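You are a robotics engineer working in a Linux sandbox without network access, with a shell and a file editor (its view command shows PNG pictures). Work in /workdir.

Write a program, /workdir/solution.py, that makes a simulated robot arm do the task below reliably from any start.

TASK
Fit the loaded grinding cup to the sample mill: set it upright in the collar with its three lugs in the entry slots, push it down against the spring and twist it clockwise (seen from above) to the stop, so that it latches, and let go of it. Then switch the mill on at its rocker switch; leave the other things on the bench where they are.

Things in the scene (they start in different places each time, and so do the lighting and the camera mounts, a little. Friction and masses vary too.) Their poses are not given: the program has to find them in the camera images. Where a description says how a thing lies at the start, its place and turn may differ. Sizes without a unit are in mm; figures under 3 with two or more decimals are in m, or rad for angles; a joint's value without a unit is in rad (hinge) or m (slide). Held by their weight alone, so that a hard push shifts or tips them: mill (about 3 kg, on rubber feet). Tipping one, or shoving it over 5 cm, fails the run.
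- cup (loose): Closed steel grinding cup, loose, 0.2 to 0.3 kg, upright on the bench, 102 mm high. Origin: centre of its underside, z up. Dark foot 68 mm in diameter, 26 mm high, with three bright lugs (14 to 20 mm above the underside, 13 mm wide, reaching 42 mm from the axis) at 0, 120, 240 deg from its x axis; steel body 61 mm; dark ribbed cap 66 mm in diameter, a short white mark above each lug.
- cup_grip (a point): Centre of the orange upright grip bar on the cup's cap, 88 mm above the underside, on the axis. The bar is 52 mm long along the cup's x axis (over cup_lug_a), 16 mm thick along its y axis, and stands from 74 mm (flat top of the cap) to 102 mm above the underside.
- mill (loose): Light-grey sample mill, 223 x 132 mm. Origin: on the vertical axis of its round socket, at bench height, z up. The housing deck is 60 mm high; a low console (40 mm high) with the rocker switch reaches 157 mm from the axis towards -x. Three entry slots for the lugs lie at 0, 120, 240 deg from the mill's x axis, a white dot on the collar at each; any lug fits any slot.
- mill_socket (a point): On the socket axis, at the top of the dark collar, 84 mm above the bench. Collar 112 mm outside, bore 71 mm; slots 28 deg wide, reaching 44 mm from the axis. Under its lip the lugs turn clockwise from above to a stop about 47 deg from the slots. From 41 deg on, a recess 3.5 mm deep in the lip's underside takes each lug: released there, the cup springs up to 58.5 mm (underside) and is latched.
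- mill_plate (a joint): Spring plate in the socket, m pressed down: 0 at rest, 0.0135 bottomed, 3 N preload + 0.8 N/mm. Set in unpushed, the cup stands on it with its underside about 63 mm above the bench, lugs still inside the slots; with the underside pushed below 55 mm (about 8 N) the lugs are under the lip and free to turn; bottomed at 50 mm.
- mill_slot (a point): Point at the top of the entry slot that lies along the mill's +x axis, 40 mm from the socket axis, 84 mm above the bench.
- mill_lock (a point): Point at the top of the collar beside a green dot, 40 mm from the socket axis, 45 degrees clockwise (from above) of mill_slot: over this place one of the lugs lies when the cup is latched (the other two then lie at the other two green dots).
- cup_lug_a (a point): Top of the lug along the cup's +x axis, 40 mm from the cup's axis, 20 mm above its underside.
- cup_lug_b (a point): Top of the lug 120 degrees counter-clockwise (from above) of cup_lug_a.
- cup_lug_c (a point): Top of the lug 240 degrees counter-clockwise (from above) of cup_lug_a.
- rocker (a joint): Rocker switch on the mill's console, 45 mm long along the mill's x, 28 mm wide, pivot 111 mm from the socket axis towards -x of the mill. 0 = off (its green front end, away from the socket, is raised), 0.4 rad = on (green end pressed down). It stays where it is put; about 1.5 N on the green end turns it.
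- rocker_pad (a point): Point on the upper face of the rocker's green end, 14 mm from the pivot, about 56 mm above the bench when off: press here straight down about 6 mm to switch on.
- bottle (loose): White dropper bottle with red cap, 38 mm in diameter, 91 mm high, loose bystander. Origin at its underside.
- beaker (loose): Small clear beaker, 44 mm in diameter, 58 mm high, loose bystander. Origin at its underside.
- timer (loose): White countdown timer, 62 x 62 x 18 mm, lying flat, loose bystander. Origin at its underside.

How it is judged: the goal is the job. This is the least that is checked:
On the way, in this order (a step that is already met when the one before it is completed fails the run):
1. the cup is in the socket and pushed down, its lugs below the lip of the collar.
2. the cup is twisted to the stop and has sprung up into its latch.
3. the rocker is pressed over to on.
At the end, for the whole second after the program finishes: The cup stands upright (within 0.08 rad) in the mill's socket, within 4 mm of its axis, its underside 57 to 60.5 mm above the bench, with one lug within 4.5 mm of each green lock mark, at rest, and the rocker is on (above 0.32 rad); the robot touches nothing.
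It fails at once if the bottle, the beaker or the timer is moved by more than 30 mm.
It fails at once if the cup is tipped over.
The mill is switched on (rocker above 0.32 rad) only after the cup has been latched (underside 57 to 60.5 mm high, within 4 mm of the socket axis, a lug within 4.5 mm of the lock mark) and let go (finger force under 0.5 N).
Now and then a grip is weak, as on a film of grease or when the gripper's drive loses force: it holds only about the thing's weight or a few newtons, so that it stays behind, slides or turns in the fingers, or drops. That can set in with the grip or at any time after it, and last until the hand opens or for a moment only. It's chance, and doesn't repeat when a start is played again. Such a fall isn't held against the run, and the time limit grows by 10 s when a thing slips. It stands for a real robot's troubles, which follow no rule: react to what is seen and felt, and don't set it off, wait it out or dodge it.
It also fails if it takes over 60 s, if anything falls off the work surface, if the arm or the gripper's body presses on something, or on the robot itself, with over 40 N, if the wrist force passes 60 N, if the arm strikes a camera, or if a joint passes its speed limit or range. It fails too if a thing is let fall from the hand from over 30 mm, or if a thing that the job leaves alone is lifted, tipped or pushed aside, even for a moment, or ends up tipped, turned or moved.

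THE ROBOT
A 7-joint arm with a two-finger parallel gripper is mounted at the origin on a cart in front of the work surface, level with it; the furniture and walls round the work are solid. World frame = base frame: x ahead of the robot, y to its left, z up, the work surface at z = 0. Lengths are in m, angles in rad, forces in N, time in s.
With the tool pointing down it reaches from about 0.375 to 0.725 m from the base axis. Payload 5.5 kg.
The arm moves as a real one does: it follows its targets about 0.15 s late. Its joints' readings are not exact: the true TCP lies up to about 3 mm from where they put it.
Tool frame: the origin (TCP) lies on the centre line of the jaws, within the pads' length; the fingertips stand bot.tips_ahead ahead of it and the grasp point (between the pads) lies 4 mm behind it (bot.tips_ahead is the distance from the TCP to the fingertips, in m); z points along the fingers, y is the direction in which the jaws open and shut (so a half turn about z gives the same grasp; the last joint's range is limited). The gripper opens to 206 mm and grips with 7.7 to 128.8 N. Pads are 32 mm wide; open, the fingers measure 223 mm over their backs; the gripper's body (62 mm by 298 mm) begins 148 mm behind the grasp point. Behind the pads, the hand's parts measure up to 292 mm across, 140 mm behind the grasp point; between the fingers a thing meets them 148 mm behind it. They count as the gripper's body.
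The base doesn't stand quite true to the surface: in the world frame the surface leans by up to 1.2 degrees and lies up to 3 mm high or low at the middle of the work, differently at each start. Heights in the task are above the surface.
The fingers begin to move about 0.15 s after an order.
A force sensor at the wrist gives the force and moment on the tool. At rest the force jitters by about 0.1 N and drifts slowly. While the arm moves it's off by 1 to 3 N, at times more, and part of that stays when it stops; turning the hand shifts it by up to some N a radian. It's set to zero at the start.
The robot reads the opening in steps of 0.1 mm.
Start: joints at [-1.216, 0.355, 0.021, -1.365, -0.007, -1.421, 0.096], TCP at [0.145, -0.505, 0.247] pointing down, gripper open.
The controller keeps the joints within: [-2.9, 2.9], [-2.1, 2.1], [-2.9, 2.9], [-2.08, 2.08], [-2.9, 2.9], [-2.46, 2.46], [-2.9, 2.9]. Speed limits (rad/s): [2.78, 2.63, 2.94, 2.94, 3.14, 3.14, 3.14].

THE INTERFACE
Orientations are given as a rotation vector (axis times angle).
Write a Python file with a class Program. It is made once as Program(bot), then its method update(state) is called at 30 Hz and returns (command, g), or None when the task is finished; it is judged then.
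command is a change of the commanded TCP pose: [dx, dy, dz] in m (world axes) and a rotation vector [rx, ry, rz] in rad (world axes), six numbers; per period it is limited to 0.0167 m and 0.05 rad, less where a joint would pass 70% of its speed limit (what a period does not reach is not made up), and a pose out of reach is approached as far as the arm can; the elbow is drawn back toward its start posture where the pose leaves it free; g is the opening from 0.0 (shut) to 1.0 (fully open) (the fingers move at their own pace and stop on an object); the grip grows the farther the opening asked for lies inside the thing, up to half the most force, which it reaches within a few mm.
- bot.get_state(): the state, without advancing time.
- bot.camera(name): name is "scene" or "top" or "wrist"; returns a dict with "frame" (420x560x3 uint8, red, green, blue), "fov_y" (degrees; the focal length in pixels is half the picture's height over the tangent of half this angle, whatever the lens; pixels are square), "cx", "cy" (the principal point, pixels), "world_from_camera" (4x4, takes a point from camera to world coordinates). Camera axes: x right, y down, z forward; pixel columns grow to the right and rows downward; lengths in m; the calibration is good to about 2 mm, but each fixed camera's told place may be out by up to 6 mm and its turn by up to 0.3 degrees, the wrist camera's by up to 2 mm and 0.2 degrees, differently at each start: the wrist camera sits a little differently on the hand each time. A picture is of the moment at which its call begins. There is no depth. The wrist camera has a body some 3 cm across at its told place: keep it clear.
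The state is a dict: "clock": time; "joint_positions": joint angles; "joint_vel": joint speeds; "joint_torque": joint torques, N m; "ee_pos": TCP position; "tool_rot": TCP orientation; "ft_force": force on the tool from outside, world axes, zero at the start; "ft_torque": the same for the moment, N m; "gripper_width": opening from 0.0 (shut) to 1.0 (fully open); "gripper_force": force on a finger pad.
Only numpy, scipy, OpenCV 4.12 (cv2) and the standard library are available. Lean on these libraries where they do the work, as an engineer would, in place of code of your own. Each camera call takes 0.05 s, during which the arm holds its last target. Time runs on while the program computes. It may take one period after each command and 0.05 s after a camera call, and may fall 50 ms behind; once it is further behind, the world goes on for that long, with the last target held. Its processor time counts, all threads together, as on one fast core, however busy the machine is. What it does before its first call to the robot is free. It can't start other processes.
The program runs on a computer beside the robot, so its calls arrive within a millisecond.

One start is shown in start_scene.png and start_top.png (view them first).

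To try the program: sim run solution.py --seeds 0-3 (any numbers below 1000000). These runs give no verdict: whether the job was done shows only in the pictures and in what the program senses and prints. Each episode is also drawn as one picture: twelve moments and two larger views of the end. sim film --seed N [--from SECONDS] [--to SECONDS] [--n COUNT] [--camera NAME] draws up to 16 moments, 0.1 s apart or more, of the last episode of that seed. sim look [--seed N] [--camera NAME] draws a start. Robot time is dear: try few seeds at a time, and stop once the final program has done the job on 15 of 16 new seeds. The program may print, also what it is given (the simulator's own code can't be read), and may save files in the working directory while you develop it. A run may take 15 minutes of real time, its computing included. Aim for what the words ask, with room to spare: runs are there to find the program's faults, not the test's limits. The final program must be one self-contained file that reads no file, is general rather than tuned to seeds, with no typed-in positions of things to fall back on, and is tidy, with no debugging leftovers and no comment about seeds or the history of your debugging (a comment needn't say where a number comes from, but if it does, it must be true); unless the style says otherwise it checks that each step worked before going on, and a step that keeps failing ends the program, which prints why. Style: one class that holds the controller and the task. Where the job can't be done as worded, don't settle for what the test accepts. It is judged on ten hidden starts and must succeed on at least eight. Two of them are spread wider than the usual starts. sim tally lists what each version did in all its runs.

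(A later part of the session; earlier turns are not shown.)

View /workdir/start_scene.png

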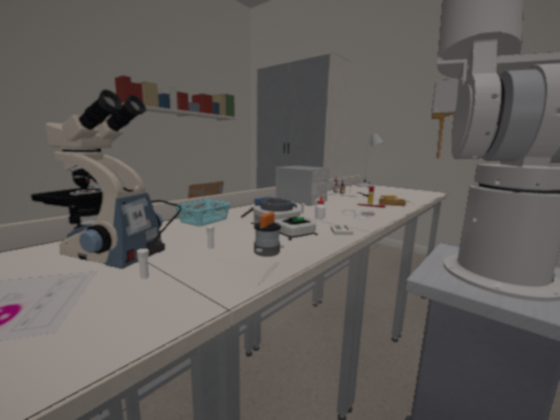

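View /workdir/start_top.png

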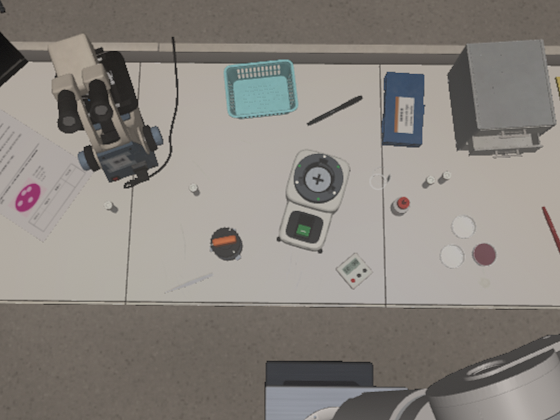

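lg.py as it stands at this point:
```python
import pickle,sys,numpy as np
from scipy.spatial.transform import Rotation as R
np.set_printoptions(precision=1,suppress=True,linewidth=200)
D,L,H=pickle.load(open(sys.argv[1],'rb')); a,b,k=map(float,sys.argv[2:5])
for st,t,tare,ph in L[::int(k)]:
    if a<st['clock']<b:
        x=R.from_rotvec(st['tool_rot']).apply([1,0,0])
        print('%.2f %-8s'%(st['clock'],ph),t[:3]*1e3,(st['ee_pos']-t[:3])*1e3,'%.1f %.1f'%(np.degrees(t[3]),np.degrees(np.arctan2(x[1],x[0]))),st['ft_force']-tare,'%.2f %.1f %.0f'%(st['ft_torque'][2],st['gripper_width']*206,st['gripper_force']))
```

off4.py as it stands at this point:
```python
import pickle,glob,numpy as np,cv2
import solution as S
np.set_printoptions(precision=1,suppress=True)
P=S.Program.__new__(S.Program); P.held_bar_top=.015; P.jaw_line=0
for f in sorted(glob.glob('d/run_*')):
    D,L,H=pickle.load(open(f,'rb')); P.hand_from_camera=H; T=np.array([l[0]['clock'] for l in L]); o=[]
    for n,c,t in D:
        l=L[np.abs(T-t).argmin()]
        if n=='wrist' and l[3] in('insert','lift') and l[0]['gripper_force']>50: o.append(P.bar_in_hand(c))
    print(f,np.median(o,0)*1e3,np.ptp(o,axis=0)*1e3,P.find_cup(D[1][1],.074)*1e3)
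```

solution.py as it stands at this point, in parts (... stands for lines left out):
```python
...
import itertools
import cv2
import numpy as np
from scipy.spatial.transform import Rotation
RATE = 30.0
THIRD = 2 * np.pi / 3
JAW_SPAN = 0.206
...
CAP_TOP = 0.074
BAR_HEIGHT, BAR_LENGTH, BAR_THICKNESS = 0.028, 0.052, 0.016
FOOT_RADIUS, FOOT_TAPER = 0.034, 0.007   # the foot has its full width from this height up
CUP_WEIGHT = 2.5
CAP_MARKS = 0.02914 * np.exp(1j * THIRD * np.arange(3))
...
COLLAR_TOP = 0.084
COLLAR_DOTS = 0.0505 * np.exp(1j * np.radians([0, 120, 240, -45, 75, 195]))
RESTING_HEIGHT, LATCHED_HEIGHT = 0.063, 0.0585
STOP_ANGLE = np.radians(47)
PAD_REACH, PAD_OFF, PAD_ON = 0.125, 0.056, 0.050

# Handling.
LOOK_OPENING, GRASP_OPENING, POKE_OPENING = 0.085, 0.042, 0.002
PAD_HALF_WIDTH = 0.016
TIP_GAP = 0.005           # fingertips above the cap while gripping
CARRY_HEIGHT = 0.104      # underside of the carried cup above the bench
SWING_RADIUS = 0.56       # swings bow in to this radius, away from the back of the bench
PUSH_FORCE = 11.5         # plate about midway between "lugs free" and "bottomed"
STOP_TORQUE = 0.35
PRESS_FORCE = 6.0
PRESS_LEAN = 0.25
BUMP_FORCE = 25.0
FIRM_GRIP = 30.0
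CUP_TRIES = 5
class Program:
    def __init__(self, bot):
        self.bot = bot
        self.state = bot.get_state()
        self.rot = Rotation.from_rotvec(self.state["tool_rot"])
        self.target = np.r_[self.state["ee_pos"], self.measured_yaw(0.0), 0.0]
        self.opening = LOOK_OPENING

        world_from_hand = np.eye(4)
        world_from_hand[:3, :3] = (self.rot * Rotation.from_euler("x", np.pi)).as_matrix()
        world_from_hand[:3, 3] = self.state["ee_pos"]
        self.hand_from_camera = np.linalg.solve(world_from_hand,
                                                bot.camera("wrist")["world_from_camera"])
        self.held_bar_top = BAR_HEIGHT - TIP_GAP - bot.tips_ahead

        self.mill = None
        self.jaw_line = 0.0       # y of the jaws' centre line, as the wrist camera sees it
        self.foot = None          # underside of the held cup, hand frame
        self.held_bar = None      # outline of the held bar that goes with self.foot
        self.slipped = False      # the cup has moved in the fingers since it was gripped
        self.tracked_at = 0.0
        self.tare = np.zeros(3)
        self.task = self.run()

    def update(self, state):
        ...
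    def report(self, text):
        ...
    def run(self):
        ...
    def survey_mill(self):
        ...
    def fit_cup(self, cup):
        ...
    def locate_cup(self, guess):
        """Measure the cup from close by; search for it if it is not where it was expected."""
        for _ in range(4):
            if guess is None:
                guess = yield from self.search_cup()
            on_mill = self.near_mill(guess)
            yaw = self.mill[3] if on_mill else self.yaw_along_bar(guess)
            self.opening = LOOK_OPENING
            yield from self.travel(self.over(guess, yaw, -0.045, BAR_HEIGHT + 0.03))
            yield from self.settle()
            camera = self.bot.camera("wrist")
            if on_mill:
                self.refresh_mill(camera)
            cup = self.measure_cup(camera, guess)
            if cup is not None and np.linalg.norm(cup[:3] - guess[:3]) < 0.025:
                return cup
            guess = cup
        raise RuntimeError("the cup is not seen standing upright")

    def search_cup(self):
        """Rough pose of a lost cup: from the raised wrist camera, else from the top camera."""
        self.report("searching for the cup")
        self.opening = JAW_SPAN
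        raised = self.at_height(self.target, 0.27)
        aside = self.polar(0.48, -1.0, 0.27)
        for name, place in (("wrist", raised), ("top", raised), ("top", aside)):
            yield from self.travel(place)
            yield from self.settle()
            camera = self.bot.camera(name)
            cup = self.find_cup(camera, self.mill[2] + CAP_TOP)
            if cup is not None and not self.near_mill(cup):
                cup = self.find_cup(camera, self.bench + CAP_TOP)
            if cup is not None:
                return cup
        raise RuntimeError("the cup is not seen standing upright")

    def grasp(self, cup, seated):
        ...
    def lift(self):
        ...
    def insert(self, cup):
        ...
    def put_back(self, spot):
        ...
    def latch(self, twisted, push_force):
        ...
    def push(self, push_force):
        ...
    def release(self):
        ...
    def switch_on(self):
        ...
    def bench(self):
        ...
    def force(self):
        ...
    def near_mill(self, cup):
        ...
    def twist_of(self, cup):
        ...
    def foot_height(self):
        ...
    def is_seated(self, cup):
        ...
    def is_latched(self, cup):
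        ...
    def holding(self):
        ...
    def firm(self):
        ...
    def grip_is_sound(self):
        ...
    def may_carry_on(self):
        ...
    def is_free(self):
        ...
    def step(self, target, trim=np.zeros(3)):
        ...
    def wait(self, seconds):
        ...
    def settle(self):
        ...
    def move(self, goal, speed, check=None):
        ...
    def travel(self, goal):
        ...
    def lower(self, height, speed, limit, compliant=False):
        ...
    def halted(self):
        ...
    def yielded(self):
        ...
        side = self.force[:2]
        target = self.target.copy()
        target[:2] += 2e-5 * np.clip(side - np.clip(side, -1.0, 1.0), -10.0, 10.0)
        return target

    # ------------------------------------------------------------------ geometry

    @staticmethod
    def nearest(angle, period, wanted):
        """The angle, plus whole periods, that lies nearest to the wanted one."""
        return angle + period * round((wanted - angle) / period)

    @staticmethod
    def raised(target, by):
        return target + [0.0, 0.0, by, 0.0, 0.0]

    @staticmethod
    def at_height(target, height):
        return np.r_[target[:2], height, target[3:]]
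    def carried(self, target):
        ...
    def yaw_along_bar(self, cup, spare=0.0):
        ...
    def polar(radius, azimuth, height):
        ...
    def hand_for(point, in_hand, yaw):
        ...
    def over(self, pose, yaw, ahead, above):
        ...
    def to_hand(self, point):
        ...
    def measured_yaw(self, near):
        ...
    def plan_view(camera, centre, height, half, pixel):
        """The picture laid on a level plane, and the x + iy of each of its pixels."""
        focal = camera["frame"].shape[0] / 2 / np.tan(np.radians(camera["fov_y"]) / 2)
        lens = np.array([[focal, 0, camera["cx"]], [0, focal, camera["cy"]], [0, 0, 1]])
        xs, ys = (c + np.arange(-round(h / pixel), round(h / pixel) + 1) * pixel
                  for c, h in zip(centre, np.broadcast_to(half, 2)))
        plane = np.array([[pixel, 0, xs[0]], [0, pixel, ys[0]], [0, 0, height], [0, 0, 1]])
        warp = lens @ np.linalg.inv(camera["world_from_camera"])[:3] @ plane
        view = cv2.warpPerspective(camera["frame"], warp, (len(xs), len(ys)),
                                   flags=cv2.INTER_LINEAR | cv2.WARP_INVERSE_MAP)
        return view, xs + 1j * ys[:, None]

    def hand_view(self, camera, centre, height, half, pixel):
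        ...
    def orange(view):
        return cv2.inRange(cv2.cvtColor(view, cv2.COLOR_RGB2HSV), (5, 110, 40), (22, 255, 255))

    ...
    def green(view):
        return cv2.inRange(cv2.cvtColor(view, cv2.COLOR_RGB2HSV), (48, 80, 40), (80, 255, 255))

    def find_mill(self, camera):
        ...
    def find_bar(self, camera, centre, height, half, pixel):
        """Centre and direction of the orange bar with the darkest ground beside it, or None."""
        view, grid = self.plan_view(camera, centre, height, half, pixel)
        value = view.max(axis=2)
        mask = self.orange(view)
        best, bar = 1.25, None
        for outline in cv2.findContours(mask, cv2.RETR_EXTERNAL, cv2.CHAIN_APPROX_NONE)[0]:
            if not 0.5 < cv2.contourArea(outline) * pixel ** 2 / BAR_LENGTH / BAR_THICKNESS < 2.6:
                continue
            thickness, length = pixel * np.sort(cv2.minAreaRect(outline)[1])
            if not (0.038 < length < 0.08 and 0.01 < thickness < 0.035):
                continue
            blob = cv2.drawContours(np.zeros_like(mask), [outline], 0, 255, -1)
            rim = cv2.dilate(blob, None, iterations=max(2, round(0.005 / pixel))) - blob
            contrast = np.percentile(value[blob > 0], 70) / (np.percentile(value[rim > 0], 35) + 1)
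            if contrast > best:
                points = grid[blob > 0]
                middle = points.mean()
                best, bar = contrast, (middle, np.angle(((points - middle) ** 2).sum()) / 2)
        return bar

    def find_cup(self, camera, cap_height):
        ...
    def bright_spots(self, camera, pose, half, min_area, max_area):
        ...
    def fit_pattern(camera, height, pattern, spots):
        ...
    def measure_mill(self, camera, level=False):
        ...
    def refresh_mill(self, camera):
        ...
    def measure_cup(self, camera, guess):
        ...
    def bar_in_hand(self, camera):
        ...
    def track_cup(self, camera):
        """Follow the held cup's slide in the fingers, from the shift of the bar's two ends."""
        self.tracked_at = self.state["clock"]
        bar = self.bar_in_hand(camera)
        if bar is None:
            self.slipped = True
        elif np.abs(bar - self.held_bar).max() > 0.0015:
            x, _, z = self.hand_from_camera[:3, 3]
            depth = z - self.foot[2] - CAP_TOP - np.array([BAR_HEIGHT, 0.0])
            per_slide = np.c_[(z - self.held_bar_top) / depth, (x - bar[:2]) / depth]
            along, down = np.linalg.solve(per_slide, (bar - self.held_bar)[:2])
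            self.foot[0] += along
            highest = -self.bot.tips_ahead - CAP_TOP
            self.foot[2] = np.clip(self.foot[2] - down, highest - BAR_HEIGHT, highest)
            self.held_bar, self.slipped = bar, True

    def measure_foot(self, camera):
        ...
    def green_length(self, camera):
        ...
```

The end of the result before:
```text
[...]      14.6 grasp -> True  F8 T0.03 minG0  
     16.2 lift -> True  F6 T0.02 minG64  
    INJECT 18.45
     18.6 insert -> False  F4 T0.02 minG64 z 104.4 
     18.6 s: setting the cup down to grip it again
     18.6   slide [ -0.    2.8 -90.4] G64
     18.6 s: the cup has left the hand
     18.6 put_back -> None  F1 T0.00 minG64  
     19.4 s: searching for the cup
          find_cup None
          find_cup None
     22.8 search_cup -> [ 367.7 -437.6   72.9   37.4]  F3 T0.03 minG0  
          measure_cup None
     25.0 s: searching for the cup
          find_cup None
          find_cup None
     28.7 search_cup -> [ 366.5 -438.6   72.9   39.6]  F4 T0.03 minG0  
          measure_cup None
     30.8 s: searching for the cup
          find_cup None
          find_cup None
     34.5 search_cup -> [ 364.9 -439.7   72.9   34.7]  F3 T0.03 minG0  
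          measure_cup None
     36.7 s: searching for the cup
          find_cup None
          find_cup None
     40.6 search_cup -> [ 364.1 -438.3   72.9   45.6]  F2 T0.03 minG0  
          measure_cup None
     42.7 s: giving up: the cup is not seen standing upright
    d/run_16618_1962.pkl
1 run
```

```bash
cd /workdir; python3 lg.py d/run_16618_1962.pkl 8.1 10.8 2; python3 -c "
import pickle,cv2,numpy as np
D,L,H=pickle.load(open('d/run_16618_1962.pkl','rb'))
I=[d for d in D if d[2]>18.3][:6]; print([(d[0],d[2]) for d in I])
I=[d[1]['frame'][...,::-1] for d in I]
cv2.imwrite('m.png',np.vstack([np.hstack(I[:3]),np.hstack(I[3:])]))"
```

View /workdir/m.png

```text
8.12 lift     [495.5 377.6 108.5] [-0.1  0.6 -8.1] 0.4 0.4 [ 0.6  0.6 -0.3] 0.01 15.8 64
8.23 lift     [495.5 377.6 117.8] [ -1.2  -0.3 -11.2] 0.4 0.4 [-0.4 -0.4 -0.5] 0.01 15.8 64
8.30 lift     [495.5 377.6 129.3] [ -0.5  -0.  -17.1] 0.4 0.3 [ 0.   0.4 -1.1] 0.00 15.8 64
8.37 lift     [495.5 377.6 141.8] [ -0.4  -0.6 -22.1] 0.4 0.3 [-0.1  0.5 -2.1] 0.00 15.8 64
8.48 lift     [495.5 377.6 154.6] [  1.2  -0.8 -17.7] 0.4 0.2 [0.1 0.9 0.6] 0.01 15.8 64
8.55 lift     [495.5 377.6 166.8] [  1.6  -0.5 -20.5] 0.4 0.2 [ 0.2  0.7 -0.9] 0.01 15.8 64
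8.67 lift     [495.5 377.6 177.2] [  0.3   0.4 -13.5] 0.4 0.3 [-0.3  0.6  1.2] 0.00 15.8 49
8.78 put_back [495.5 377.6 181.2] [ 0.4  2.9 -4. ] 0.4 0.5 [0.5 0.4 2.2] 0.01 15.9 18
8.85 put_back [495.5 377.6 178.4] [0.3 3.5 2.7] 0.4 0.5 [0.2 0.5 2.5] 0.01 15.8 64
8.92 put_back [495.5 377.6 173.3] [0.6 3.3 8.4] 0.4 0.5 [-0.2 -0.4 -0.6] 0.01 15.8 64
8.98 put_back [495.5 377.6 166.3] [ 0.   2.6 14.6] 0.4 0.5 [-0.4 -0.3  1.6] 0.01 15.8 64
9.05 put_back [495.5 377.6 157.9] [-0.2  3.3 19.8] 0.4 0.6 [-0.7  0.7  1.8] 0.01 15.8 64
9.12 put_back [495.5 377.6 148.6] [ 0.1  3.9 22.4] 0.4 0.5 [0.1 2.6 1.6] 0.01 15.8 64
9.18 put_back [495.5 377.6 138.9] [ 0.3  2.  22.7] 0.4 0.4 [0.5 1.4 1.1] 0.01 15.8 64
9.25 put_back [495.5 377.6 129.1] [ 0.5 -0.8 21.8] 0.4 0.2 [ 0.8 -0.2 -0.5] 0.01 15.8 64
9.32 put_back [495.5 377.6 119.8] [ 0.6 -2.5 20.5] 0.4 0.1 [ 0.   0.5 -0.6] 0.00 15.8 64
9.38 put_back [495.5 377.6 111.4] [ 0.4 -2.9 19. ] 0.4 0.1 [-0.1  0.6  0.4] 0.01 15.8 64
9.45 put_back [495.5 377.6 104.4] [ 0.2 -2.8 16.8] 0.4 0.1 [-0.1  0.2  0.4] 0.01 15.8 64
9.52 put_back [495.5 377.6  99.3] [ 0.1 -2.6 13.7] 0.4 0.1 [0.2 0.4 0.1] 0.01 15.8 64
9.58 put_back [495.5 377.6  96.5] [-0.1 -2.2  9.5] 0.4 0.2 [ 0.6 -0.  -0.4] 0.01 15.8 64
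9.65 put_back [495.5 377.6  96.2] [-0.3 -1.7  4.7] 0.4 0.2 [ 0.2 -0.4 -0.6] 0.01 15.8 64
9.72 put_back [495.5 377.6  96.2] [-0.6 -1.1  1.8] 0.4 0.3 [-0.4 -0.4 -0.5] 0.01 15.8 64
9.78 put_back [495.5 377.6  96.2] [-0.4 -0.3  0.9] 0.4 0.3 [-0.3  0.3 -0.1] 0.00 15.8 64
9.85 put_back [495.5 377.6  96.2] [-0.2  0.4  0.9] 0.4 0.3 [-0.1  0.7  0.2] 0.01 15.8 64
9.92 put_back [495.5 377.6  95.8] [-0.2  0.6  1.3] 0.4 0.4 [-0.2 -0.1 -0.2] 0.01 15.8 64
9.98 put_back [495.5 377.6  95.2] [-0.1  0.7  2. ] 0.4 0.4 [-0.1 -0.   0.2] 0.00 15.8 64
10.05 put_back [495.5 377.6  94.5] [0.1 0.9 2.5] 0.4 0.4 [-0.1 -0.1  0.2] -0.01 15.8 64
10.12 put_back [495.5 377.6  93.8] [0.4 1.  2.7] 0.4 0.4 [ 0.1 -0.3  0.3] 0.01 15.8 64
10.18 put_back [495.5 377.6  93.2] [0.7 1.1 2.8] 0.4 0.4 [-0.3 -0.2  0.2] 0.01 15.8 64
10.25 put_back [495.5 377.6  92.5] [0.6 1.  2.5] 0.4 0.4 [-0.2 -0.4  0.7] 0.01 15.8 64
10.32 put_back [495.5 377.6  91.8] [0.3 0.7 2.2] 0.4 0.4 [-0.5 -0.2  0.2] 0.02 15.8 64
10.38 put_back [495.5 377.6  91.2] [-0.1  0.4  2. ] 0.4 0.4 [-0.7 -0.6  2.8] -0.01 15.8 64
10.45 put_back [495.5 377.6  93.4] [ 0.2  0.  -0.5] 0.4 0.4 [-3.1 -0.9 19.2] 0.08 15.8 64
10.52 start    [495.5 377.6  93.4] [ 0.1  0.  -0.5] 0.4 0.3 [-1.5 -1.3 19.3] 0.04 15.8 64
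10.58 start    [495.5 377.6  93.4] [ 0.   0.  -0.5] 0.4 0.4 [-0.6 -0.7 17.1] 0.02 15.8 64
10.65 start    [495.5 377.6  93.4] [-0.1  0.1 -0.5] 0.4 0.4 [0.6 0.5 4.1] 0.01 21.4 0
10.72 start    [495.5 377.6  93.4] [-0.3  0.1 -0.6] 0.4 0.4 [-0.5 -0.4  2.3] 0.01 35.6 0
10.78 start    [495.5 377.6  94. ] [-0.4  0.1 -1.1] 0.4 0.4 [-0.1 -0.6  2.4] 0.01 47.7 0
[('wrist', 18.4833), ('wrist', 18.6333), ('wrist', 20.1167), ('top', 20.4333), ('top', 22.8167), ('wrist', 25.0)]
```

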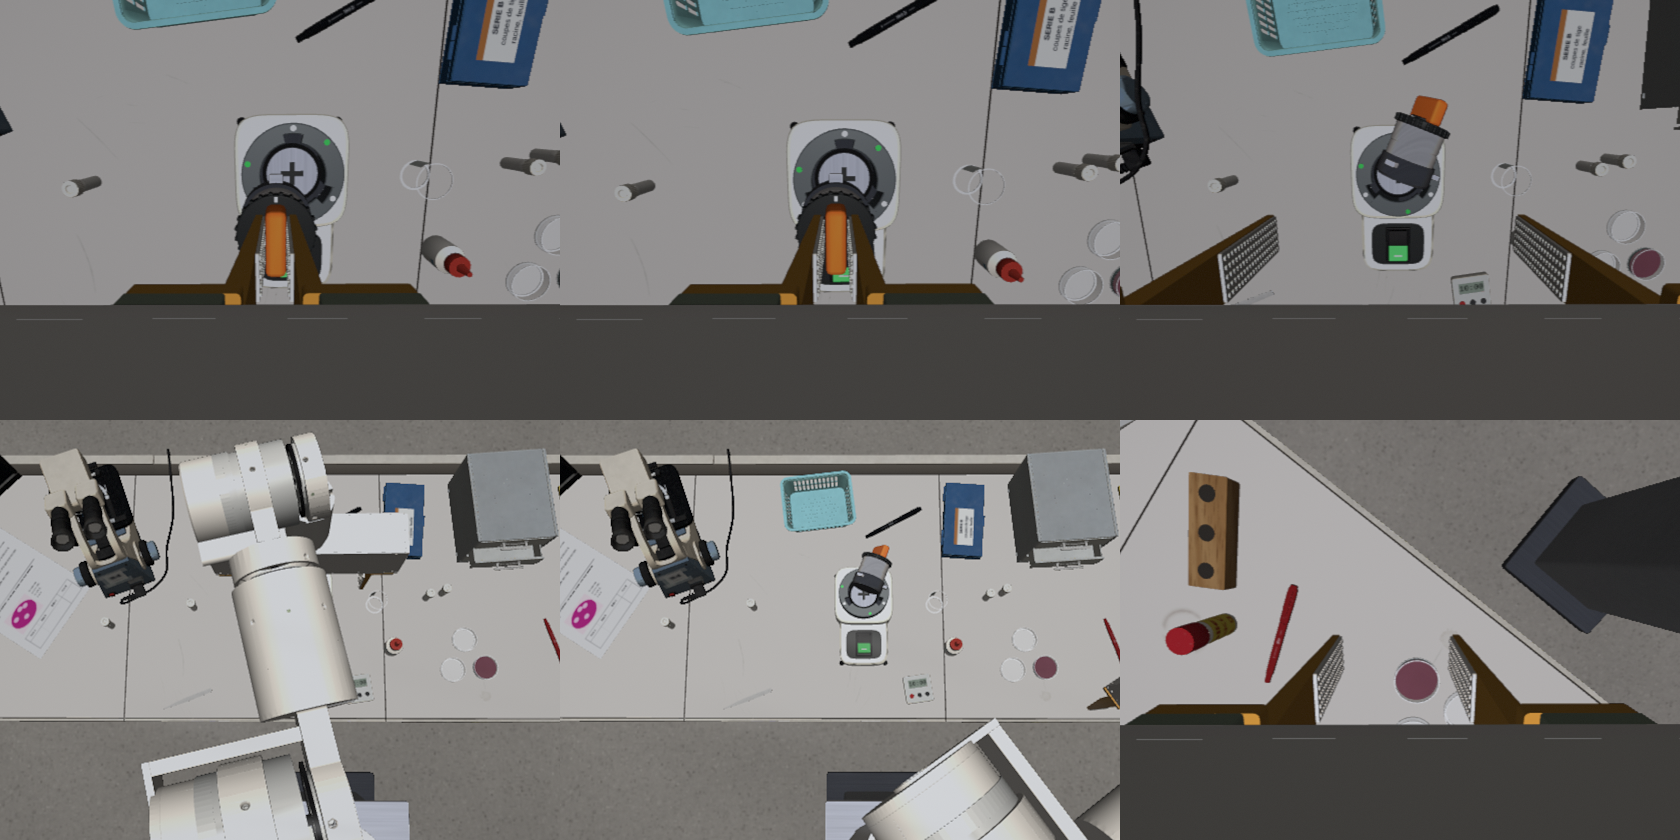

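```bash
cd /workdir; for s in $(seq 30 69); do sim look --seed $s --camera top >/dev/null; done; cat > off5.py <<'E'
import glob,cv2,numpy as np,pickle
import solution as S
np.set_printoptions(precision=0,suppress=True,linewidth=200)
P=S.Program.__new__(S.Program)
c0=pickle.load(open('d/p2_451.pkl','rb'))[0][0][1]
fs=[f'pics/look_{i}.png' for i in range(1,60) if i!=7]; sat=[]; tiles=[]
for f in fs:
    im=cv2.imread(f); h=cv2.cvtColor(im,cv2.COLOR_BGR2HSV)
    sat.append((np.percentile(h[345:400,20:200,1],98),np.percentile(h[230:280,60:110,1],50)))
    c=dict(c0,frame=np.ascontiguousarray(im[...,::-1])); m=P.find_mill(c); cu=P.find_cup(c,.074)
    for p in (m,cu):
        v,g=P.plan_view(c,p[:2],p[2]+(.02 if p is cu else 0),.075,.0015); cv2.line(v,(50,50),(int(50+45*np.cos(p[3])),int(50+45*np.sin(p[3]))),(0,0,255),1); tiles.append(v)
    print(m[:2]*1e3,round(np.degrees(m[3])),cu[:2]*1e3,end=' | ')
print(); print(np.sort(np.array(sat),0).T)
tiles+=[v*0]*(-len(tiles)%14)
cv2.imwrite('m.png',np.vstack([np.hstack(tiles[k:k+14]) for k in range(0,len(tiles),14)])[...,::-1])
E
python3 off5.py
```

View /workdir/m.png

```text
[504. 210.] 18 [409. 451.] | [586. 192.] -16 [498. 344.] | [526.  90.] 3 [580. 231.] | [556.  72.] -17 [468. 372.] | [596.  98.] -8 [444. -91.] | [548.  98.] -7 [ 437. -146.] | [528. 156.] -12 [504. 381.] | [612. 144.] 17 [571. -65.] | [606. 150.] 4 [ 529. -117.] | [556. 204.] -15 [429. 448.] | [510.  40.] -21 [ 454. -182.] | [618. 104.] -16 [445. 460.] | [568. 162.] -10 [501. 442.] | [510. 190.] 14 [537. -37.] | [626.  44.] -23 [ 414. -116.] | [628. 130.] -7 [430. 433.] | [646.  86.] -5 [ 517. -169.] | [596. 144.] -21 [ 411. -175.] | [556. 126.] 1 [604. -27.] | [600.  26.] 3 [465. 300.] | [490. 150.] -8 [ 450. -131.] | [558. 162.] -17 [517. 428.] | [526. 126.] 7 [ 476. -105.] | [592. 134.] 17 [ 474. -180.] | [496.  82.] -7 [482. 424.] | [526.  98.] 6 [527. 233.] | [516. 162.] -2 [ 481. -153.] | [556.  58.] -8 [574. -74.] | [608.  60.] -27 [ 432. -157.]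 | [526.  76.] 12 [ 762. -511.] | [546. 202.] 2 [452. 449.] | [608.  -8.] 15 [485. 245.] | [588. 156.] 19 [435. 467.] | [492. 184.] 13 [ 455. -153.] | [544.  84.] 4 [487. 411.] | [554. 124.] -16 [530. 374.] | [526. 156.] 8 [451. -17.] | [572.  20.] 3 [501. 411.] | [520. 180.] 17 [ 774. -514.] | [532. 136.] -14 [539. -72.] | [540.  96.] -21 [477. 346.] | [638. 124.] 16 [ 526. -155.] | [538. 162.] 2 [480. -44.] | [592. 146.] -4 [535. -97.] | [550.  92.] 10 [447. 360.] | [496. 158.] -12 [ 468. -166.] | [504. 192.] -14 [610. -82.] | [496. 128.] -5 [550. -58.] | [564. -40.] 20 [465. 355.] | [522. 156.] 9 [ 586. -123.] | [596.  54.] -9 [496. -85.] | [558.  90.] 0 [494. 395.] | [538. 132.] -8 [ 476. -146.] | [616. 200.] -12 [498. -72.] | [544. 132.] 4 [583. -86.] | [534. 116.] -10 [458. 326.] | [608.  96.] 2 [485. 424.] | [576. 152.] 8 [448. 467.] | 
[[ 7.  9. 11. 14. 15. 17. 18. 18. 19. 19. 20. 20. 23. 25. 26. 26. 26. 28. 29. 30. 31. 31. 31. 31. 32. 32. 32. 33. 33. 34. 35. 35. 35. 36. 37. 37. 38. 38. 38. 41. 41. 41. 41. 42. 42. 44. 44. 46. 47.
  49. 49. 49. 50. 50. 50. 51. 51. 58.]
 [ 1.  1.  1.  1.  1.  2.  2.  3.  3.  3.  3.  3.  3.  3.  3.  4.  4.  4.  4.  4.  5.  5.  5.  6.  6.  6.  7.  7.  7.  8.  8.  8.  8.  9.  9. 10. 10. 10. 11. 12. 13. 13. 14. 14. 19. 20. 26. 27. 27.
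  28. 29. 30. 30. 30. 31. 31. 32. 36.]]
```

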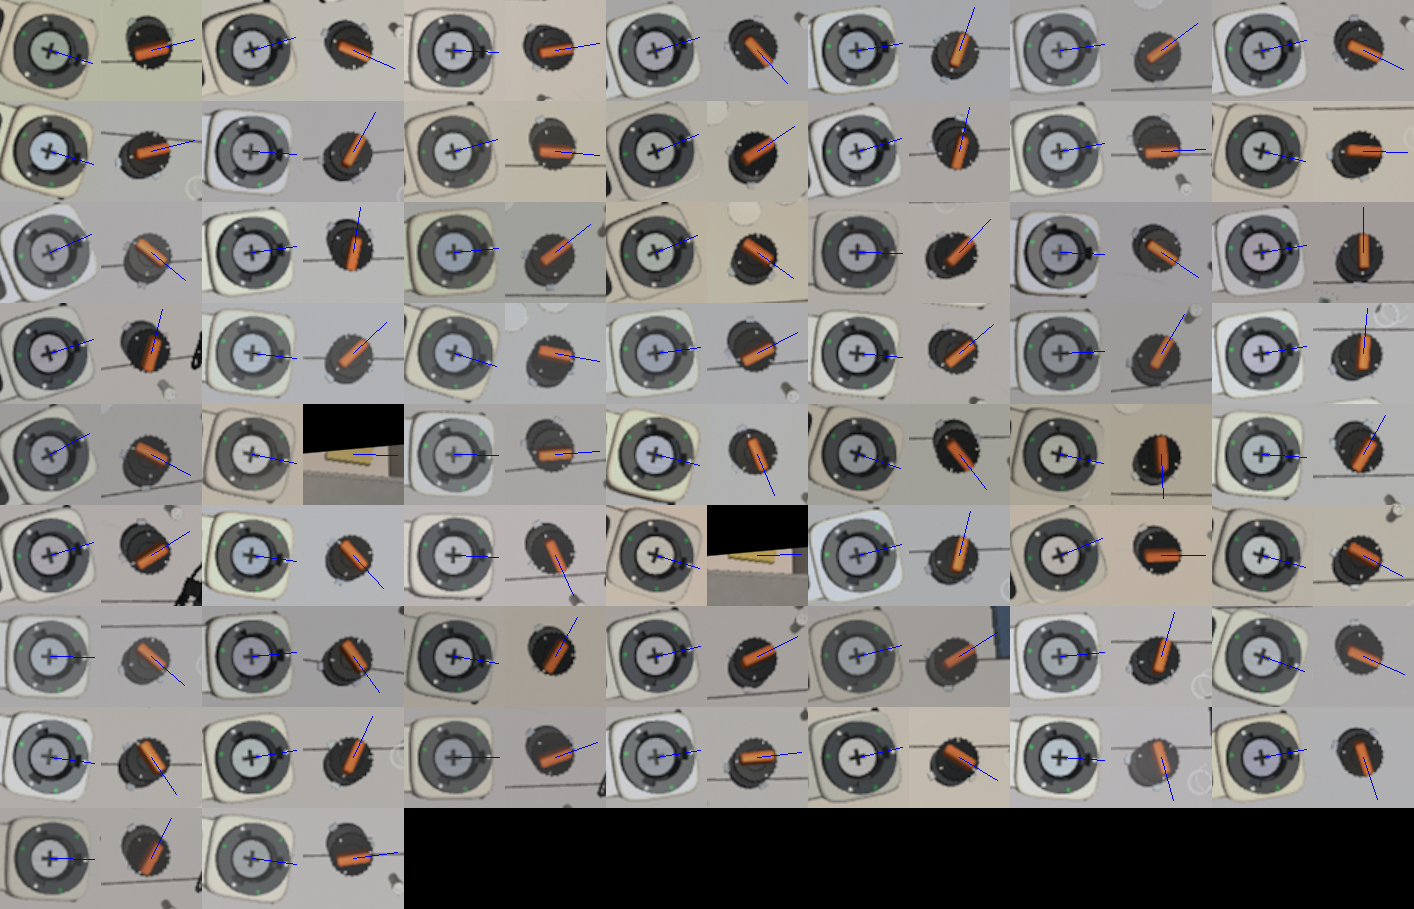

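```bash
cd /workdir; python3 - <<'E'
s=open('solution.py').read()
def rep(a,b):
    global s
    assert s.count(a)==1,a
    s=s.replace(a,b)
rep("""                                   flags=cv2.INTER_LINEAR | cv2.WARP_INVERSE_MAP)""","""                                   flags=cv2.INTER_LINEAR | cv2.WARP_INVERSE_MAP,
                                   borderValue=(160, 160, 160))""")
rep("(5, 110, 40), (22, 255, 255)","(5, 100, 40), (19, 255, 255)")
rep("""            if contrast > best:
                points = grid[blob > 0]
                middle = points.mean()
""","""            points = grid[blob > 0]
            middle = points.mean()
            if contrast > best and abs(middle) < REACH:
""")
rep("SWING_RADIUS = 0.56 ","REACH = 0.76              # a cup farther from the base than this is not looked for\nSWING_RADIUS = 0.56 ")
rep("self.polar(0.48, -1.0, 0.27)","self.at_height(self.start, 0.27)")
rep("""(("wrist", raised), ("top", raised), ("top", aside))""","""(("wrist", raised), ("top", aside))""")
rep("        self.opening = LOOK_OPENING\n\n","        self.start = self.target.copy()\n        self.opening = LOOK_OPENING\n\n")
i=s.index("    @staticmethod\n    def polar"); j=s.index("    @staticmethod\n    def hand_for"); s=s[:i]+s[j:]
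rep("np.abs(bar - self.held_bar).max() > 0.0015","np.abs(bar - self.held_bar).max() > 0.002")
open('solution.py','w').write(s)
E
cat > off6.py <<'E'
import glob,cv2,numpy as np,pickle
import solution as S
np.set_printoptions(precision=0,suppress=True,linewidth=200)
P=S.Program.__new__(S.Program)
c0=pickle.load(open('d/p2_451.pkl','rb'))[0][0][1]
C=[dict(c0,frame=np.ascontiguousarray(cv2.imread(f'pics/look_{i}.png')[...,::-1])) for i in range(1,60) if i!=7]
ref=[P.find_cup(c,.074) for c in C]; print(np.array(ref)[:,:2].min(0)*1e3,np.array(ref)[:,:2].max(0)*1e3)
for lo,hi in [((5,s,40),19) for s in (60,70,80,90,110,120,130,140,150)]+[((h,100,40),19) for h in (3,7,8,9)]+[((5,100,40),h) for h in (14,15,16,17,22)]:
    S.Program.orange=staticmethod(lambda v:cv2.inRange(cv2.cvtColor(v,cv2.COLOR_RGB2HSV),lo,(hi,255,255)))
    print(lo,hi,[i for i,(c,r) in enumerate(zip(C,ref)) if (x:=P.find_cup(c,.074)) is None or abs(x-r)[:2].max()>.005])
ref=[P.find_mill(c) for c in C]
for lo,hi in [((48,s,40),80) for s in (50,65,100,120,135)]+[((55,80,40),80),((60,80,40),80),((48,80,40),72),((48,80,70),80)]:
    S.Program.green=staticmethod(lambda v:cv2.inRange(cv2.cvtColor(v,cv2.COLOR_RGB2HSV),lo,(hi,255,255))); bad=[]
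    for i,(c,r) in enumerate(zip(C,ref)):
        try:
            if abs(P.find_mill(c)-r)[3]>.04: bad.append(i)
        except RuntimeError: bad.append(i)
    print('green',lo,hi,bad)
E
python3 off6.py; python3 off4.py | cut -c1-70
```

```text
[ 409. -182.] [609. 467.]
(5, 60, 40) 19 []
(5, 70, 40) 19 []
(5, 80, 40) 19 []
(5, 90, 40) 19 []
(5, 110, 40) 19 []
(5, 120, 40) 19 []
(5, 130, 40) 19 [54]
(5, 140, 40) 19 [42, 54]
(5, 150, 40) 19 [5, 14, 22, 42, 46, 54]
(3, 100, 40) 19 []
(7, 100, 40) 19 []
(8, 100, 40) 19 []
(9, 100, 40) 19 []
(5, 100, 40) 14 []
(5, 100, 40) 15 []
(5, 100, 40) 16 []
(5, 100, 40) 17 []
(5, 100, 40) 22 []
green (48, 50, 40) 80 []
green (48, 65, 40) 80 []
green (48, 100, 40) 80 []
green (48, 120, 40) 80 [5, 9, 12, 14, 18, 22, 23, 34, 37, 42, 46, 51, 56, 57]
green (48, 135, 40) 80 [5, 9, 12, 14, 16, 18, 22, 23, 24, 26, 28, 29, 30, 34, 37, 42, 46, 51, 56, 57]
green (55, 80, 40) 80 []
green (60, 80, 40) 80 []
green (48, 80, 40) 72 []
green (48, 80, 70) 80 []
d/run_15755_1436.pkl [-22.5  32.5   2.6] [0.8 0.3 0.1] [ 409.2  450.7 
d/run_15757_1435.pkl [-21.8  32.    3.1] [0.2 0.  0. ] [ 450.2 -112.9 
d/run_15757_1439.pkl [-21.8  33.    0.9] [0.3 0.3 0. ] [516.2 354.5  7
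d/run_15884_1546.pkl [-23.   31.8   1.8] [0.3 0.3 0.1] [ 582.8  -80.  
d/run_15884_1548.pkl [-22.5  32.    0.6] [0.8 0.  0. ] [ 492.8 -178.  
d/run_15884_1549.pkl [-23.   32.2   1.3] [0.8 0.  0.1] [ 592.4  237.3 
d/run_15884_1550.pkl [-22.5  32.2  -0. ] [0.  0.  0.1] [514.1 458.3  7
d/run_15928_1579.pkl [-23.2  31.8   0.9] [0.3 0.  0.2] [572.6 -26.8  7
d/run_15929_1582.pkl [-23.2  31.5   1.4] [0.8 0.  0.1] [ 516.4 -159.  
d/run_16060_1736.pkl [-23.2  31.2   1.3] [4.  1.8 0.4] [ 521.6 -153.5 
d/run_16127_1757.pkl [-23.8  31.2   1. ] [0.8 0.5 0.1] [ 515.6  -43.6 
d/run_16188_1777.pkl [-22.5  32.    0.9] [0.  0.  0.1] [ 479.9  -31.1 
d/run_16267_1801.pkl [-22.   33.    1.1] [8.7 4.7 0.1] [475.4 266.1  7
d/run_16563_1942.pkl [-23.2  31.5   1.1] [7.2 3.8 0.1] [475.4 266.1  7
d/run_16618_1962.pkl [-24.   31.    2.8] [2.3 1.5 0.1] [491.  382.   7
```

```bash
cd /workdir; sed -i 's/(48, 80, 40), (80/(50, 65, 40), (78/; s/(5, 100, 40), (19/(5, 95, 40), (19/' solution.py; cat solution.py hooks.py > dev.py; sim run dev.py --seeds 66,54,33,32,47,59 | grep -v drawn; sed -n 15,330p solution.py
```

```text
seed 66: ran (30.78 s)
  peaks (forces smoothed over 0.04 s; joint_speed as a share of its limit): {'wrist_N': 13.31, 'joint_speed': 0.51}
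  printed:
      3.2 survey_mill -> None  F3 T0.03 minG0  
      5.0 locate_cup -> [603.3 -82.9  64.5  73.4]  F3 T0.02 minG0  
      7.6 grasp -> True  F9 T0.02 minG0  
      9.3 lift -> True  F4 T0.02 minG64  
          foot [  0.2   3.  -86.4] [  0.8   3.  -86.4] bar shift [-0.3  0.  -0.1]
     15.4 insert -> True  F4 T0.03 minG64 z 65.1 
     17.1 push -> True  F9 T0.02 minG64 z 49.8 
     21.7 latch -> None  F12 T0.40 minG64 z 53.0 
     23.7 locate_cup -> [567.3 141.8 129.  -39.9]  F2 T0.02 minG0  tw 44.9 h 58.6 off [0.2 0.6]
          green 24.0
          green 20.4
     29.4 switch_on -> None  F14 T0.09 minG0  
     29.4 s: cup latched, mill switched on
    d/run_16921_2458.pkl
seed 54: ran (29.73 s)
  peaks (forces smoothed over 0.04 s; joint_speed as a share of its limit): {'wrist_N': 12.38, 'joint_speed': 0.49}
  printed:
      3.3 survey_mill -> None  F3 T0.02 minG0  
      4.7 locate_cup -> [502.2 -48.5  69.6  42.4]  F4 T0.03 minG0  
      7.3 grasp -> True  F11 T0.02 minG0  
      9.0 lift -> True  F4 T0.02 minG64  
          foot [  1.    2.4 -87. ] [  1.3   2.4 -87. ] bar shift [ 0.  0. -0.]
     14.9 insert -> True  F4 T0.03 minG64 z 65.2 
     16.2 push -> True  F8 T0.02 minG64 z 52.8 
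     20.8 latch -> None  F12 T0.39 minG64 z 56.1 
     22.9 locate_cup -> [564.2 165.7 130.3 -42.5]  F3 T0.04 minG0  tw 45.6 h 59.0 off [0.9 0.8]
          green 24.9
          green 21.3
     28.4 switch_on -> None  F13 T0.13 minG0  
     28.4 s: cup latched, mill switched on
    d/run_16921_2462.pkl
seed 33: stopped at 4.63 s: the arm or the gripper's body pressed on something with over 40 N (gripper body/arm wrist3 on microscope_c26) (4.63 s)
  peaks (forces smoothed over 0.04 s; joint_speed as a share of its limit): {'wrist_N': 41.57, 'joint_speed': 0.52}
  printed:
      3.4 survey_mill -> None  F3 T0.01 minG0  
seed 32: ran (32.62 s)
  peaks (forces smoothed over 0.04 s; joint_speed as a share of its limit): {'wrist_N': 24.66, 'joint_speed': 0.26}
  printed:
      3.2 survey_mill -> None  F3 T0.02 minG0  
      5.3 locate_cup -> [ 475.7 -144.5   72.4   89.7]  F2 T0.02 minG0  
      8.1 grasp -> True  F14 T0.02 minG0  
      9.7 lift -> True  F24 T0.04 minG64  
          foot [ -0.2   1.5 -87.1] [ -0.4   1.5 -87.1] bar shift [0.  0.  0.1]
     18.0 insert -> True  F4 T0.02 minG64 z 64.8 
     19.4 push -> True  F8 T0.02 minG64 z 50.3 
     23.8 latch -> None  F13 T0.46 minG64 z 55.9 
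     25.3 locate_cup -> [ 511.6  143.2  133.5 -174.4]  F3 T0.03 minG0  tw 47.1 h 59.1 off [-0.6 -0.3]
          green 24.8
          green 21.4
     31.3 switch_on -> None  F14 T0.17 minG0  
     31.3 s: cup latched, mill switched on
    d/run_16922_2466.pkl
seed 47: stopped at 5.40 s: the arm or the gripper's body pressed on something with over 40 N (gripper body/arm wrist3 on microscope_c26) (5.4 s)
  peaks (forces smoothed over 0.04 s; joint_speed as a share of its limit): {'wrist_N': 42.08, 'joint_speed': 0.29}
  printed:
      3.3 survey_mill -> None  F4 T0.02 minG0  
      4.8 locate_cup -> [546.3 389.8  68.2 147. ]  F3 T0.02 minG0  
    d/run_16928_2493.pkl
seed 59: ran (30.55 s)
  peaks (forces smoothed over 0.04 s; joint_speed as a share of its limit): {'wrist_N': 14.45, 'joint_speed': 0.33}
  printed:
      3.1 survey_mill -> None  F3 T0.04 minG0  
      4.9 locate_cup -> [587.4 -74.9  75.1 -74.2]  F2 T0.04 minG0  
      7.5 grasp -> True  F6 T0.02 minG0  
      9.1 lift -> True  F15 T0.04 minG64  
          foot [ -0.4   1.8 -87.1] [  0.5   1.8 -87.1] bar shift [0.  0.  0.1]
     15.3 insert -> True  F4 T0.04 minG64 z 64.8 
     16.7 push -> True  F9 T0.04 minG64 z 51.3 
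     21.4 latch -> None  F15 T0.47 minG64 z 55.8 
     23.5 locate_cup -> [530.6 119.4 131.3 -52.3]  F2 T0.03 minG0  tw 47.4 h 58.2 off [-0.4  0.6]
          green 24.7
          green 21.2
     29.2 switch_on -> None  F14 T0.16 minG0  
     29.2 s: cup latched, mill switched on
    d/run_16937_2503.pkl
6 run

RATE = 30.0
THIRD = 2 * np.pi / 3
JAW_SPAN = 0.206

# Cup. Points on a level face are complex numbers, x + iy.
CAP_TOP = 0.074
BAR_HEIGHT, BAR_LENGTH, BAR_THICKNESS = 0.028, 0.052, 0.016
FOOT_RADIUS, FOOT_TAPER = 0.034, 0.007   # the foot has its full width from this height up
CUP_WEIGHT = 2.5
CAP_MARKS = 0.02914 * np.exp(1j * THIRD * np.arange(3))

# Mill. Heights are above the bench.
COLLAR_TOP = 0.084
COLLAR_DOTS = 0.0505 * np.exp(1j * np.radians([0, 120, 240, -45, 75, 195]))
RESTING_HEIGHT, LATCHED_HEIGHT = 0.063, 0.0585
STOP_ANGLE = np.radians(47)
PAD_REACH, PAD_OFF, PAD_ON = 0.125, 0.056, 0.050

# Handling.
LOOK_OPENING, GRASP_OPENING, POKE_OPENING = 0.085, 0.042, 0.002
PAD_HALF_WIDTH = 0.016
TIP_GAP = 0.005           # fingertips above the cap while gripping
CARRY_HEIGHT = 0.104      # underside of the carried cup above the bench
REACH = 0.76              # a cup farther from the base than this is not looked for
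SWING_RADIUS = 0.56       # swings bow in to this radius, away from the back of the bench
PUSH_FORCE = 11.5         # plate about midway between "lugs free" and "bottomed"
STOP_TORQUE = 0.35
PRESS_FORCE = 6.0
PRESS_LEAN = 0.25
BUMP_FORCE = 25.0
FIRM_GRIP = 30.0
CUP_TRIES = 5


class Program:
    def __init__(self, bot):
        self.bot = bot
        self.state = bot.get_state()
        self.rot = Rotation.from_rotvec(self.state["tool_rot"])
        self.target = np.r_[self.state["ee_pos"], self.measured_yaw(0.0), 0.0]
        self.start = self.target.copy()
        self.opening = LOOK_OPENING

        world_from_hand = np.eye(4)
        world_from_hand[:3, :3] = (self.rot * Rotation.from_euler("x", np.pi)).as_matrix()
        world_from_hand[:3, 3] = self.state["ee_pos"]
        self.hand_from_camera = np.linalg.solve(world_from_hand,
                                                bot.camera("wrist")["world_from_camera"])
        self.held_bar_top = BAR_HEIGHT - TIP_GAP - bot.tips_ahead

        self.mill = None
        self.jaw_line = 0.0       # y of the jaws' centre line, as the wrist camera sees it
        self.foot = None          # underside of the held cup, hand frame
        self.held_bar = None      # outline of the held bar that goes with self.foot
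        self.slipped = False      # the cup has moved in the fingers since it was gripped
        self.tracked_at = 0.0
        self.tare = np.zeros(3)
        self.task = self.run()

    def update(self, state):
        self.state = state
        try:
            return next(self.task, None)
        except RuntimeError as why:
            self.report(f"giving up: {why}")
            return None

    def report(self, text):
        print(f"{self.state['clock']:5.1f} s: {text}")

    # ------------------------------------------------------------------ task

    def run(self):
        top = self.bot.camera("top")
        self.mill = self.find_mill(top)
        cup = self.find_cup(top, CAP_TOP)
        if cup is None:
            raise RuntimeError("the top camera shows no cup")
        yield from self.survey_mill()
        yield from self.fit_cup(cup)
        yield from self.switch_on()
        self.report("cup latched, mill switched on")

    def survey_mill(self):
        """Measure the empty collar from straight above."""
        for height in (0.05, 0.08):
            yield from self.travel(self.over(self.mill, self.mill[3], -0.085, height))
            yield from self.settle()
            mill = self.measure_mill(self.bot.camera("wrist"))
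            if mill is not None:
                self.mill = mill
                return
        raise RuntimeError("the wrist camera cannot make out the collar's dots")

    def fit_cup(self, cup):
        """Look where the cup is and do what is left to do, until it is seen latched."""
        bench_spot = cup
        for tries in itertools.count():
            cup = yield from self.locate_cup(cup)
            if self.is_latched(cup):
                return
            if tries == CUP_TRIES:
                raise RuntimeError(f"the cup is not latched after {tries} tries")
            if not self.near_mill(cup):
                bench_spot = cup
            seated = self.is_seated(cup)
            if not (yield from self.grasp(cup, seated)):
                self.report("the grip is poor")
            elif seated or ((yield from self.lift()) and (yield from self.insert(cup))):
                twisted = self.twist_of(cup) if seated else 0.0
                yield from self.latch(twisted, PUSH_FORCE + 0.7 * min(tries, 2))
                cup = np.r_[self.mill[:2], self.bench + LATCHED_HEIGHT + CAP_TOP, self.target[3]]
            else:
                cup = yield from self.put_back(bench_spot)
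            yield from self.release()

    def locate_cup(self, guess):
        """Measure the cup from close by; search for it if it is not where it was expected."""
        for _ in range(4):
            if guess is None:
                guess = yield from self.search_cup()
            on_mill = self.near_mill(guess)
            yaw = self.mill[3] if on_mill else self.yaw_along_bar(guess)
            self.opening = LOOK_OPENING
            yield from self.travel(self.over(guess, yaw, -0.045, BAR_HEIGHT + 0.03))
            yield from self.settle()
            camera = self.bot.camera("wrist")
            if on_mill:
                self.refresh_mill(camera)
            cup = self.measure_cup(camera, guess)
            if cup is not None and np.linalg.norm(cup[:3] - guess[:3]) < 0.025:
                return cup
            guess = cup
        raise RuntimeError("the cup is not seen standing upright")

    def search_cup(self):
        """Rough pose of a lost cup: from the raised wrist camera, else from the top camera."""
        self.report("searching for the cup")
        self.opening = JAW_SPAN
        raised = self.at_height(self.target, 0.27)
        aside = self.at_height(self.start, 0.27)
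        for name, place in (("wrist", raised), ("top", aside)):
            yield from self.travel(place)
            yield from self.settle()
            camera = self.bot.camera(name)
            cup = self.find_cup(camera, self.mill[2] + CAP_TOP)
            if cup is not None and not self.near_mill(cup):
                cup = self.find_cup(camera, self.bench + CAP_TOP)
            if cup is not None:
                return cup
        raise RuntimeError("the cup is not seen standing upright")

    def grasp(self, cup, seated):
        """Grip the bar from above. True if it is held firmly."""
        yaw = self.yaw_along_bar(cup, spare=STOP_ANGLE / 2 if seated else 0.0)
        reach = self.bot.tips_ahead + TIP_GAP
        goal = self.hand_for(cup[:3], [0.0, self.jaw_line, -reach], yaw)
        self.opening = GRASP_OPENING
        yield from self.move(self.raised(goal, BAR_HEIGHT + 0.006), 0.15)
        yield from self.settle()
        self.tare = self.state["ft_force"].copy()
        for height, speed in ((goal[2] + 0.004, 0.04), (goal[2], 0.012)):
            if (yield from self.lower(height, speed, 6.0)):
                return False
        yield from self.settle()
        self.tare = self.state["ft_force"] - [0.0, 0.0, CUP_WEIGHT]
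        self.foot = self.to_hand(cup[:3] - [0.0, 0.0, CAP_TOP])

        self.opening = 0.0
        for _ in range(int(RATE)):
            yield self.step(self.target)
            if self.firm():
                break
        yield from self.wait(0.1)
        self.held_bar = self.bar_in_hand(self.bot.camera("wrist"))
        self.slipped = False
        if self.held_bar is None or not self.firm():
            return False
        self.jaw_line = self.foot[1] = self.held_bar[2]
        return True

    def lift(self):
        """Raise the cup, gently at first. True if it came along."""
        return ((yield from self.move(self.raised(self.target, 0.012), 0.04, self.grip_is_sound))
                and (yield from self.move(self.carried(self.target), 0.2, self.grip_is_sound)))

    def insert(self, cup):
        """Carry the cup over and lower it on to the spring plate. True if it went in."""
        lug = np.pi * round((cup[3] - self.target[3]) / np.pi)
        azimuth = np.arctan2(self.mill[1], self.mill[0])
        yaw = self.nearest(self.mill[3] - lug, THIRD, azimuth + STOP_ANGLE / 2)
        for shift in (0.0, 0.002, -0.002):
            # From a little way back, the foot shows against the bright plate, among the dots.
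            view = self.hand_for(self.mill[:3], self.foot + [0.026, 0.0, 0.0], yaw)
            if not (yield from self.move(self.carried(view), 0.25, self.may_carry_on)):
                return False
            yield from self.move(self.carried(view), 0.1)
            yield from self.settle()
            camera = self.bot.camera("wrist")
            self.track_cup(camera)
            self.measure_foot(camera)
            self.refresh_mill(camera)

            entry = self.hand_for(self.mill[:3], self.foot + [shift, 0.0, 0.0], yaw)
            if not (yield from self.move(self.raised(entry, 0.013), 0.07, self.may_carry_on)):
                return False
            yield from self.settle()
            self.tare = self.state["ft_force"].copy()
            blocked = yield from self.lower(entry[2] + 0.003, 0.012, 6.0)
            self.track_cup(self.bot.camera("wrist"))
            if not blocked:
                if self.firm() and not self.slipped:
                    self.tare = self.state["ft_force"].copy()
                resting = self.bench + RESTING_HEIGHT - self.foot[2]
                blocked = yield from self.lower(resting, 0.012, 8.0, compliant=True)
                self.track_cup(self.bot.camera("wrist"))
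            if not blocked or not self.firm() or self.foot_height() < RESTING_HEIGHT + 0.002:
                return True
            self.report("the cup met the collar")
            if not (yield from self.move(self.carried(self.target), 0.08, self.may_carry_on)):
                return False
        return False

    def put_back(self, spot):
        """Set a badly held cup down on the bench. Returns where to look for it."""
        self.report("setting the cup down to grip it again")
        place = spot[:3] - [0.0, 0.0, CAP_TOP]
        goal = self.hand_for(place, self.foot, self.target[3])
        if np.linalg.norm(goal[:2] - self.target[:2]) > 0.015:
            goal = self.hand_for(place, self.foot, self.yaw_along_bar(spot))
            for via in (self.target, goal):
                yield from self.move(self.carried(via), 0.25, self.holding)
        self.track_cup(self.bot.camera("wrist"))
        touchdown = place[2] - self.foot[2]
        if self.target[2] > touchdown + 0.01:
            yield from self.move(self.at_height(self.target, touchdown + 0.008), 0.15, self.holding)
        if not self.holding():
            self.report("the cup has left the hand")
            return None
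        yield from self.wait(0.25)
        self.tare = self.state["ft_force"].copy()
        lowest = spot[2] + self.bot.tips_ahead + TIP_GAP
        yield from self.lower(max(touchdown - 0.004, lowest), 0.01, 4.0)
        return spot

    def latch(self, twisted, push_force):
        """Push the seated cup under the lip, twist it to the stop and let the spring lift it."""
        if not self.firm():
            self.report("the grip is too weak to twist the cup")
            return
        if not (yield from self.push(push_force)):
            self.report("the cup does not go down")
            return
        slot = self.target[3] + twisted
        creep_from = slot - STOP_ANGLE + np.radians(3.5)
        speed = 0.0
        while abs(self.state["ft_torque"][2]) < STOP_TORQUE:
            if not self.holding() or self.target[3] < slot - STOP_ANGLE - np.radians(8):
                self.report("the cup turned in the fingers")
                break
            left = self.target[3] - creep_from
            speed = min(speed + 0.05, np.clip(3.0 * left, 0.0, 0.45) + 0.07)
            target = self.yielded()
            target[2] += 6e-5 * np.clip(self.force[2] - push_force, -2.0, 6.0)
            target[3] -= speed / RATE
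            yield self.step(target)

        # Ease off the stop, so that friction on it cannot keep the lugs out of their recesses.
        target = self.target.copy()
        target[3] = self.measured_yaw(target[3]) + np.radians(0.8)
        yield self.step(target)
        yield from self.wait(0.3)
        risen = self.state["ee_pos"][2] + 0.0045
        for _ in range(int(2 * RATE)):
            if self.force[2] < 6.0 or self.state["ee_pos"][2] > risen:
                break
            yield self.step(self.raised(self.yielded(), 0.007 / RATE))
        yield self.step(self.halted())

    def push(self, push_force):
        """Press the cup down until the spring answers with the push force. True if it does."""
        floor = self.bench + 0.045 + CAP_TOP + self.bot.tips_ahead
        for _ in range(int(4 * RATE)):
            short = push_force - self.force[2]
            if short < 0.5:
                yield self.step(self.halted())
                return self.foot_height() < 0.061
            if self.target[2] < floor or not self.holding():
                break
            yield self.step(self.raised(self.yielded(), -min(1e-4 * short, 4e-4)))
        return False

    def release(self):
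        """Open the jaws and rise clear of the bar."""
        self.opening = GRASP_OPENING + 0.01
        for _ in range(int(RATE)):
            yield self.step(self.target)
            if self.state["gripper_width"] * JAW_SPAN > GRASP_OPENING:
                break
        yield from self.move(self.raised(self.target, BAR_HEIGHT + 0.012), 0.15)

    def switch_on(self):
        """Press the rocker's green end with one edge of the shut fingertips."""
        yaw = self.mill[3]
        lean = Rotation.from_euler("y", PRESS_LEAN)
        edge = lean.apply([PAD_HALF_WIDTH, self.jaw_line, -self.bot.tips_ahead])
        self.opening = POKE_OPENING
        off_length = None
        for outward in (-0.001, -0.004, 0.002):
            pad = self.over(self.mill, yaw, -PAD_REACH - outward, PAD_OFF - COLLAR_TOP)[:3]
            touch = self.hand_for(pad, edge, yaw)
            touch[4] = PRESS_LEAN
            above = self.raised(touch, 0.04)
            yield from self.move(self.at_height(touch, self.target[2]), 0.25)
            yield from self.move(above, 0.25)
```

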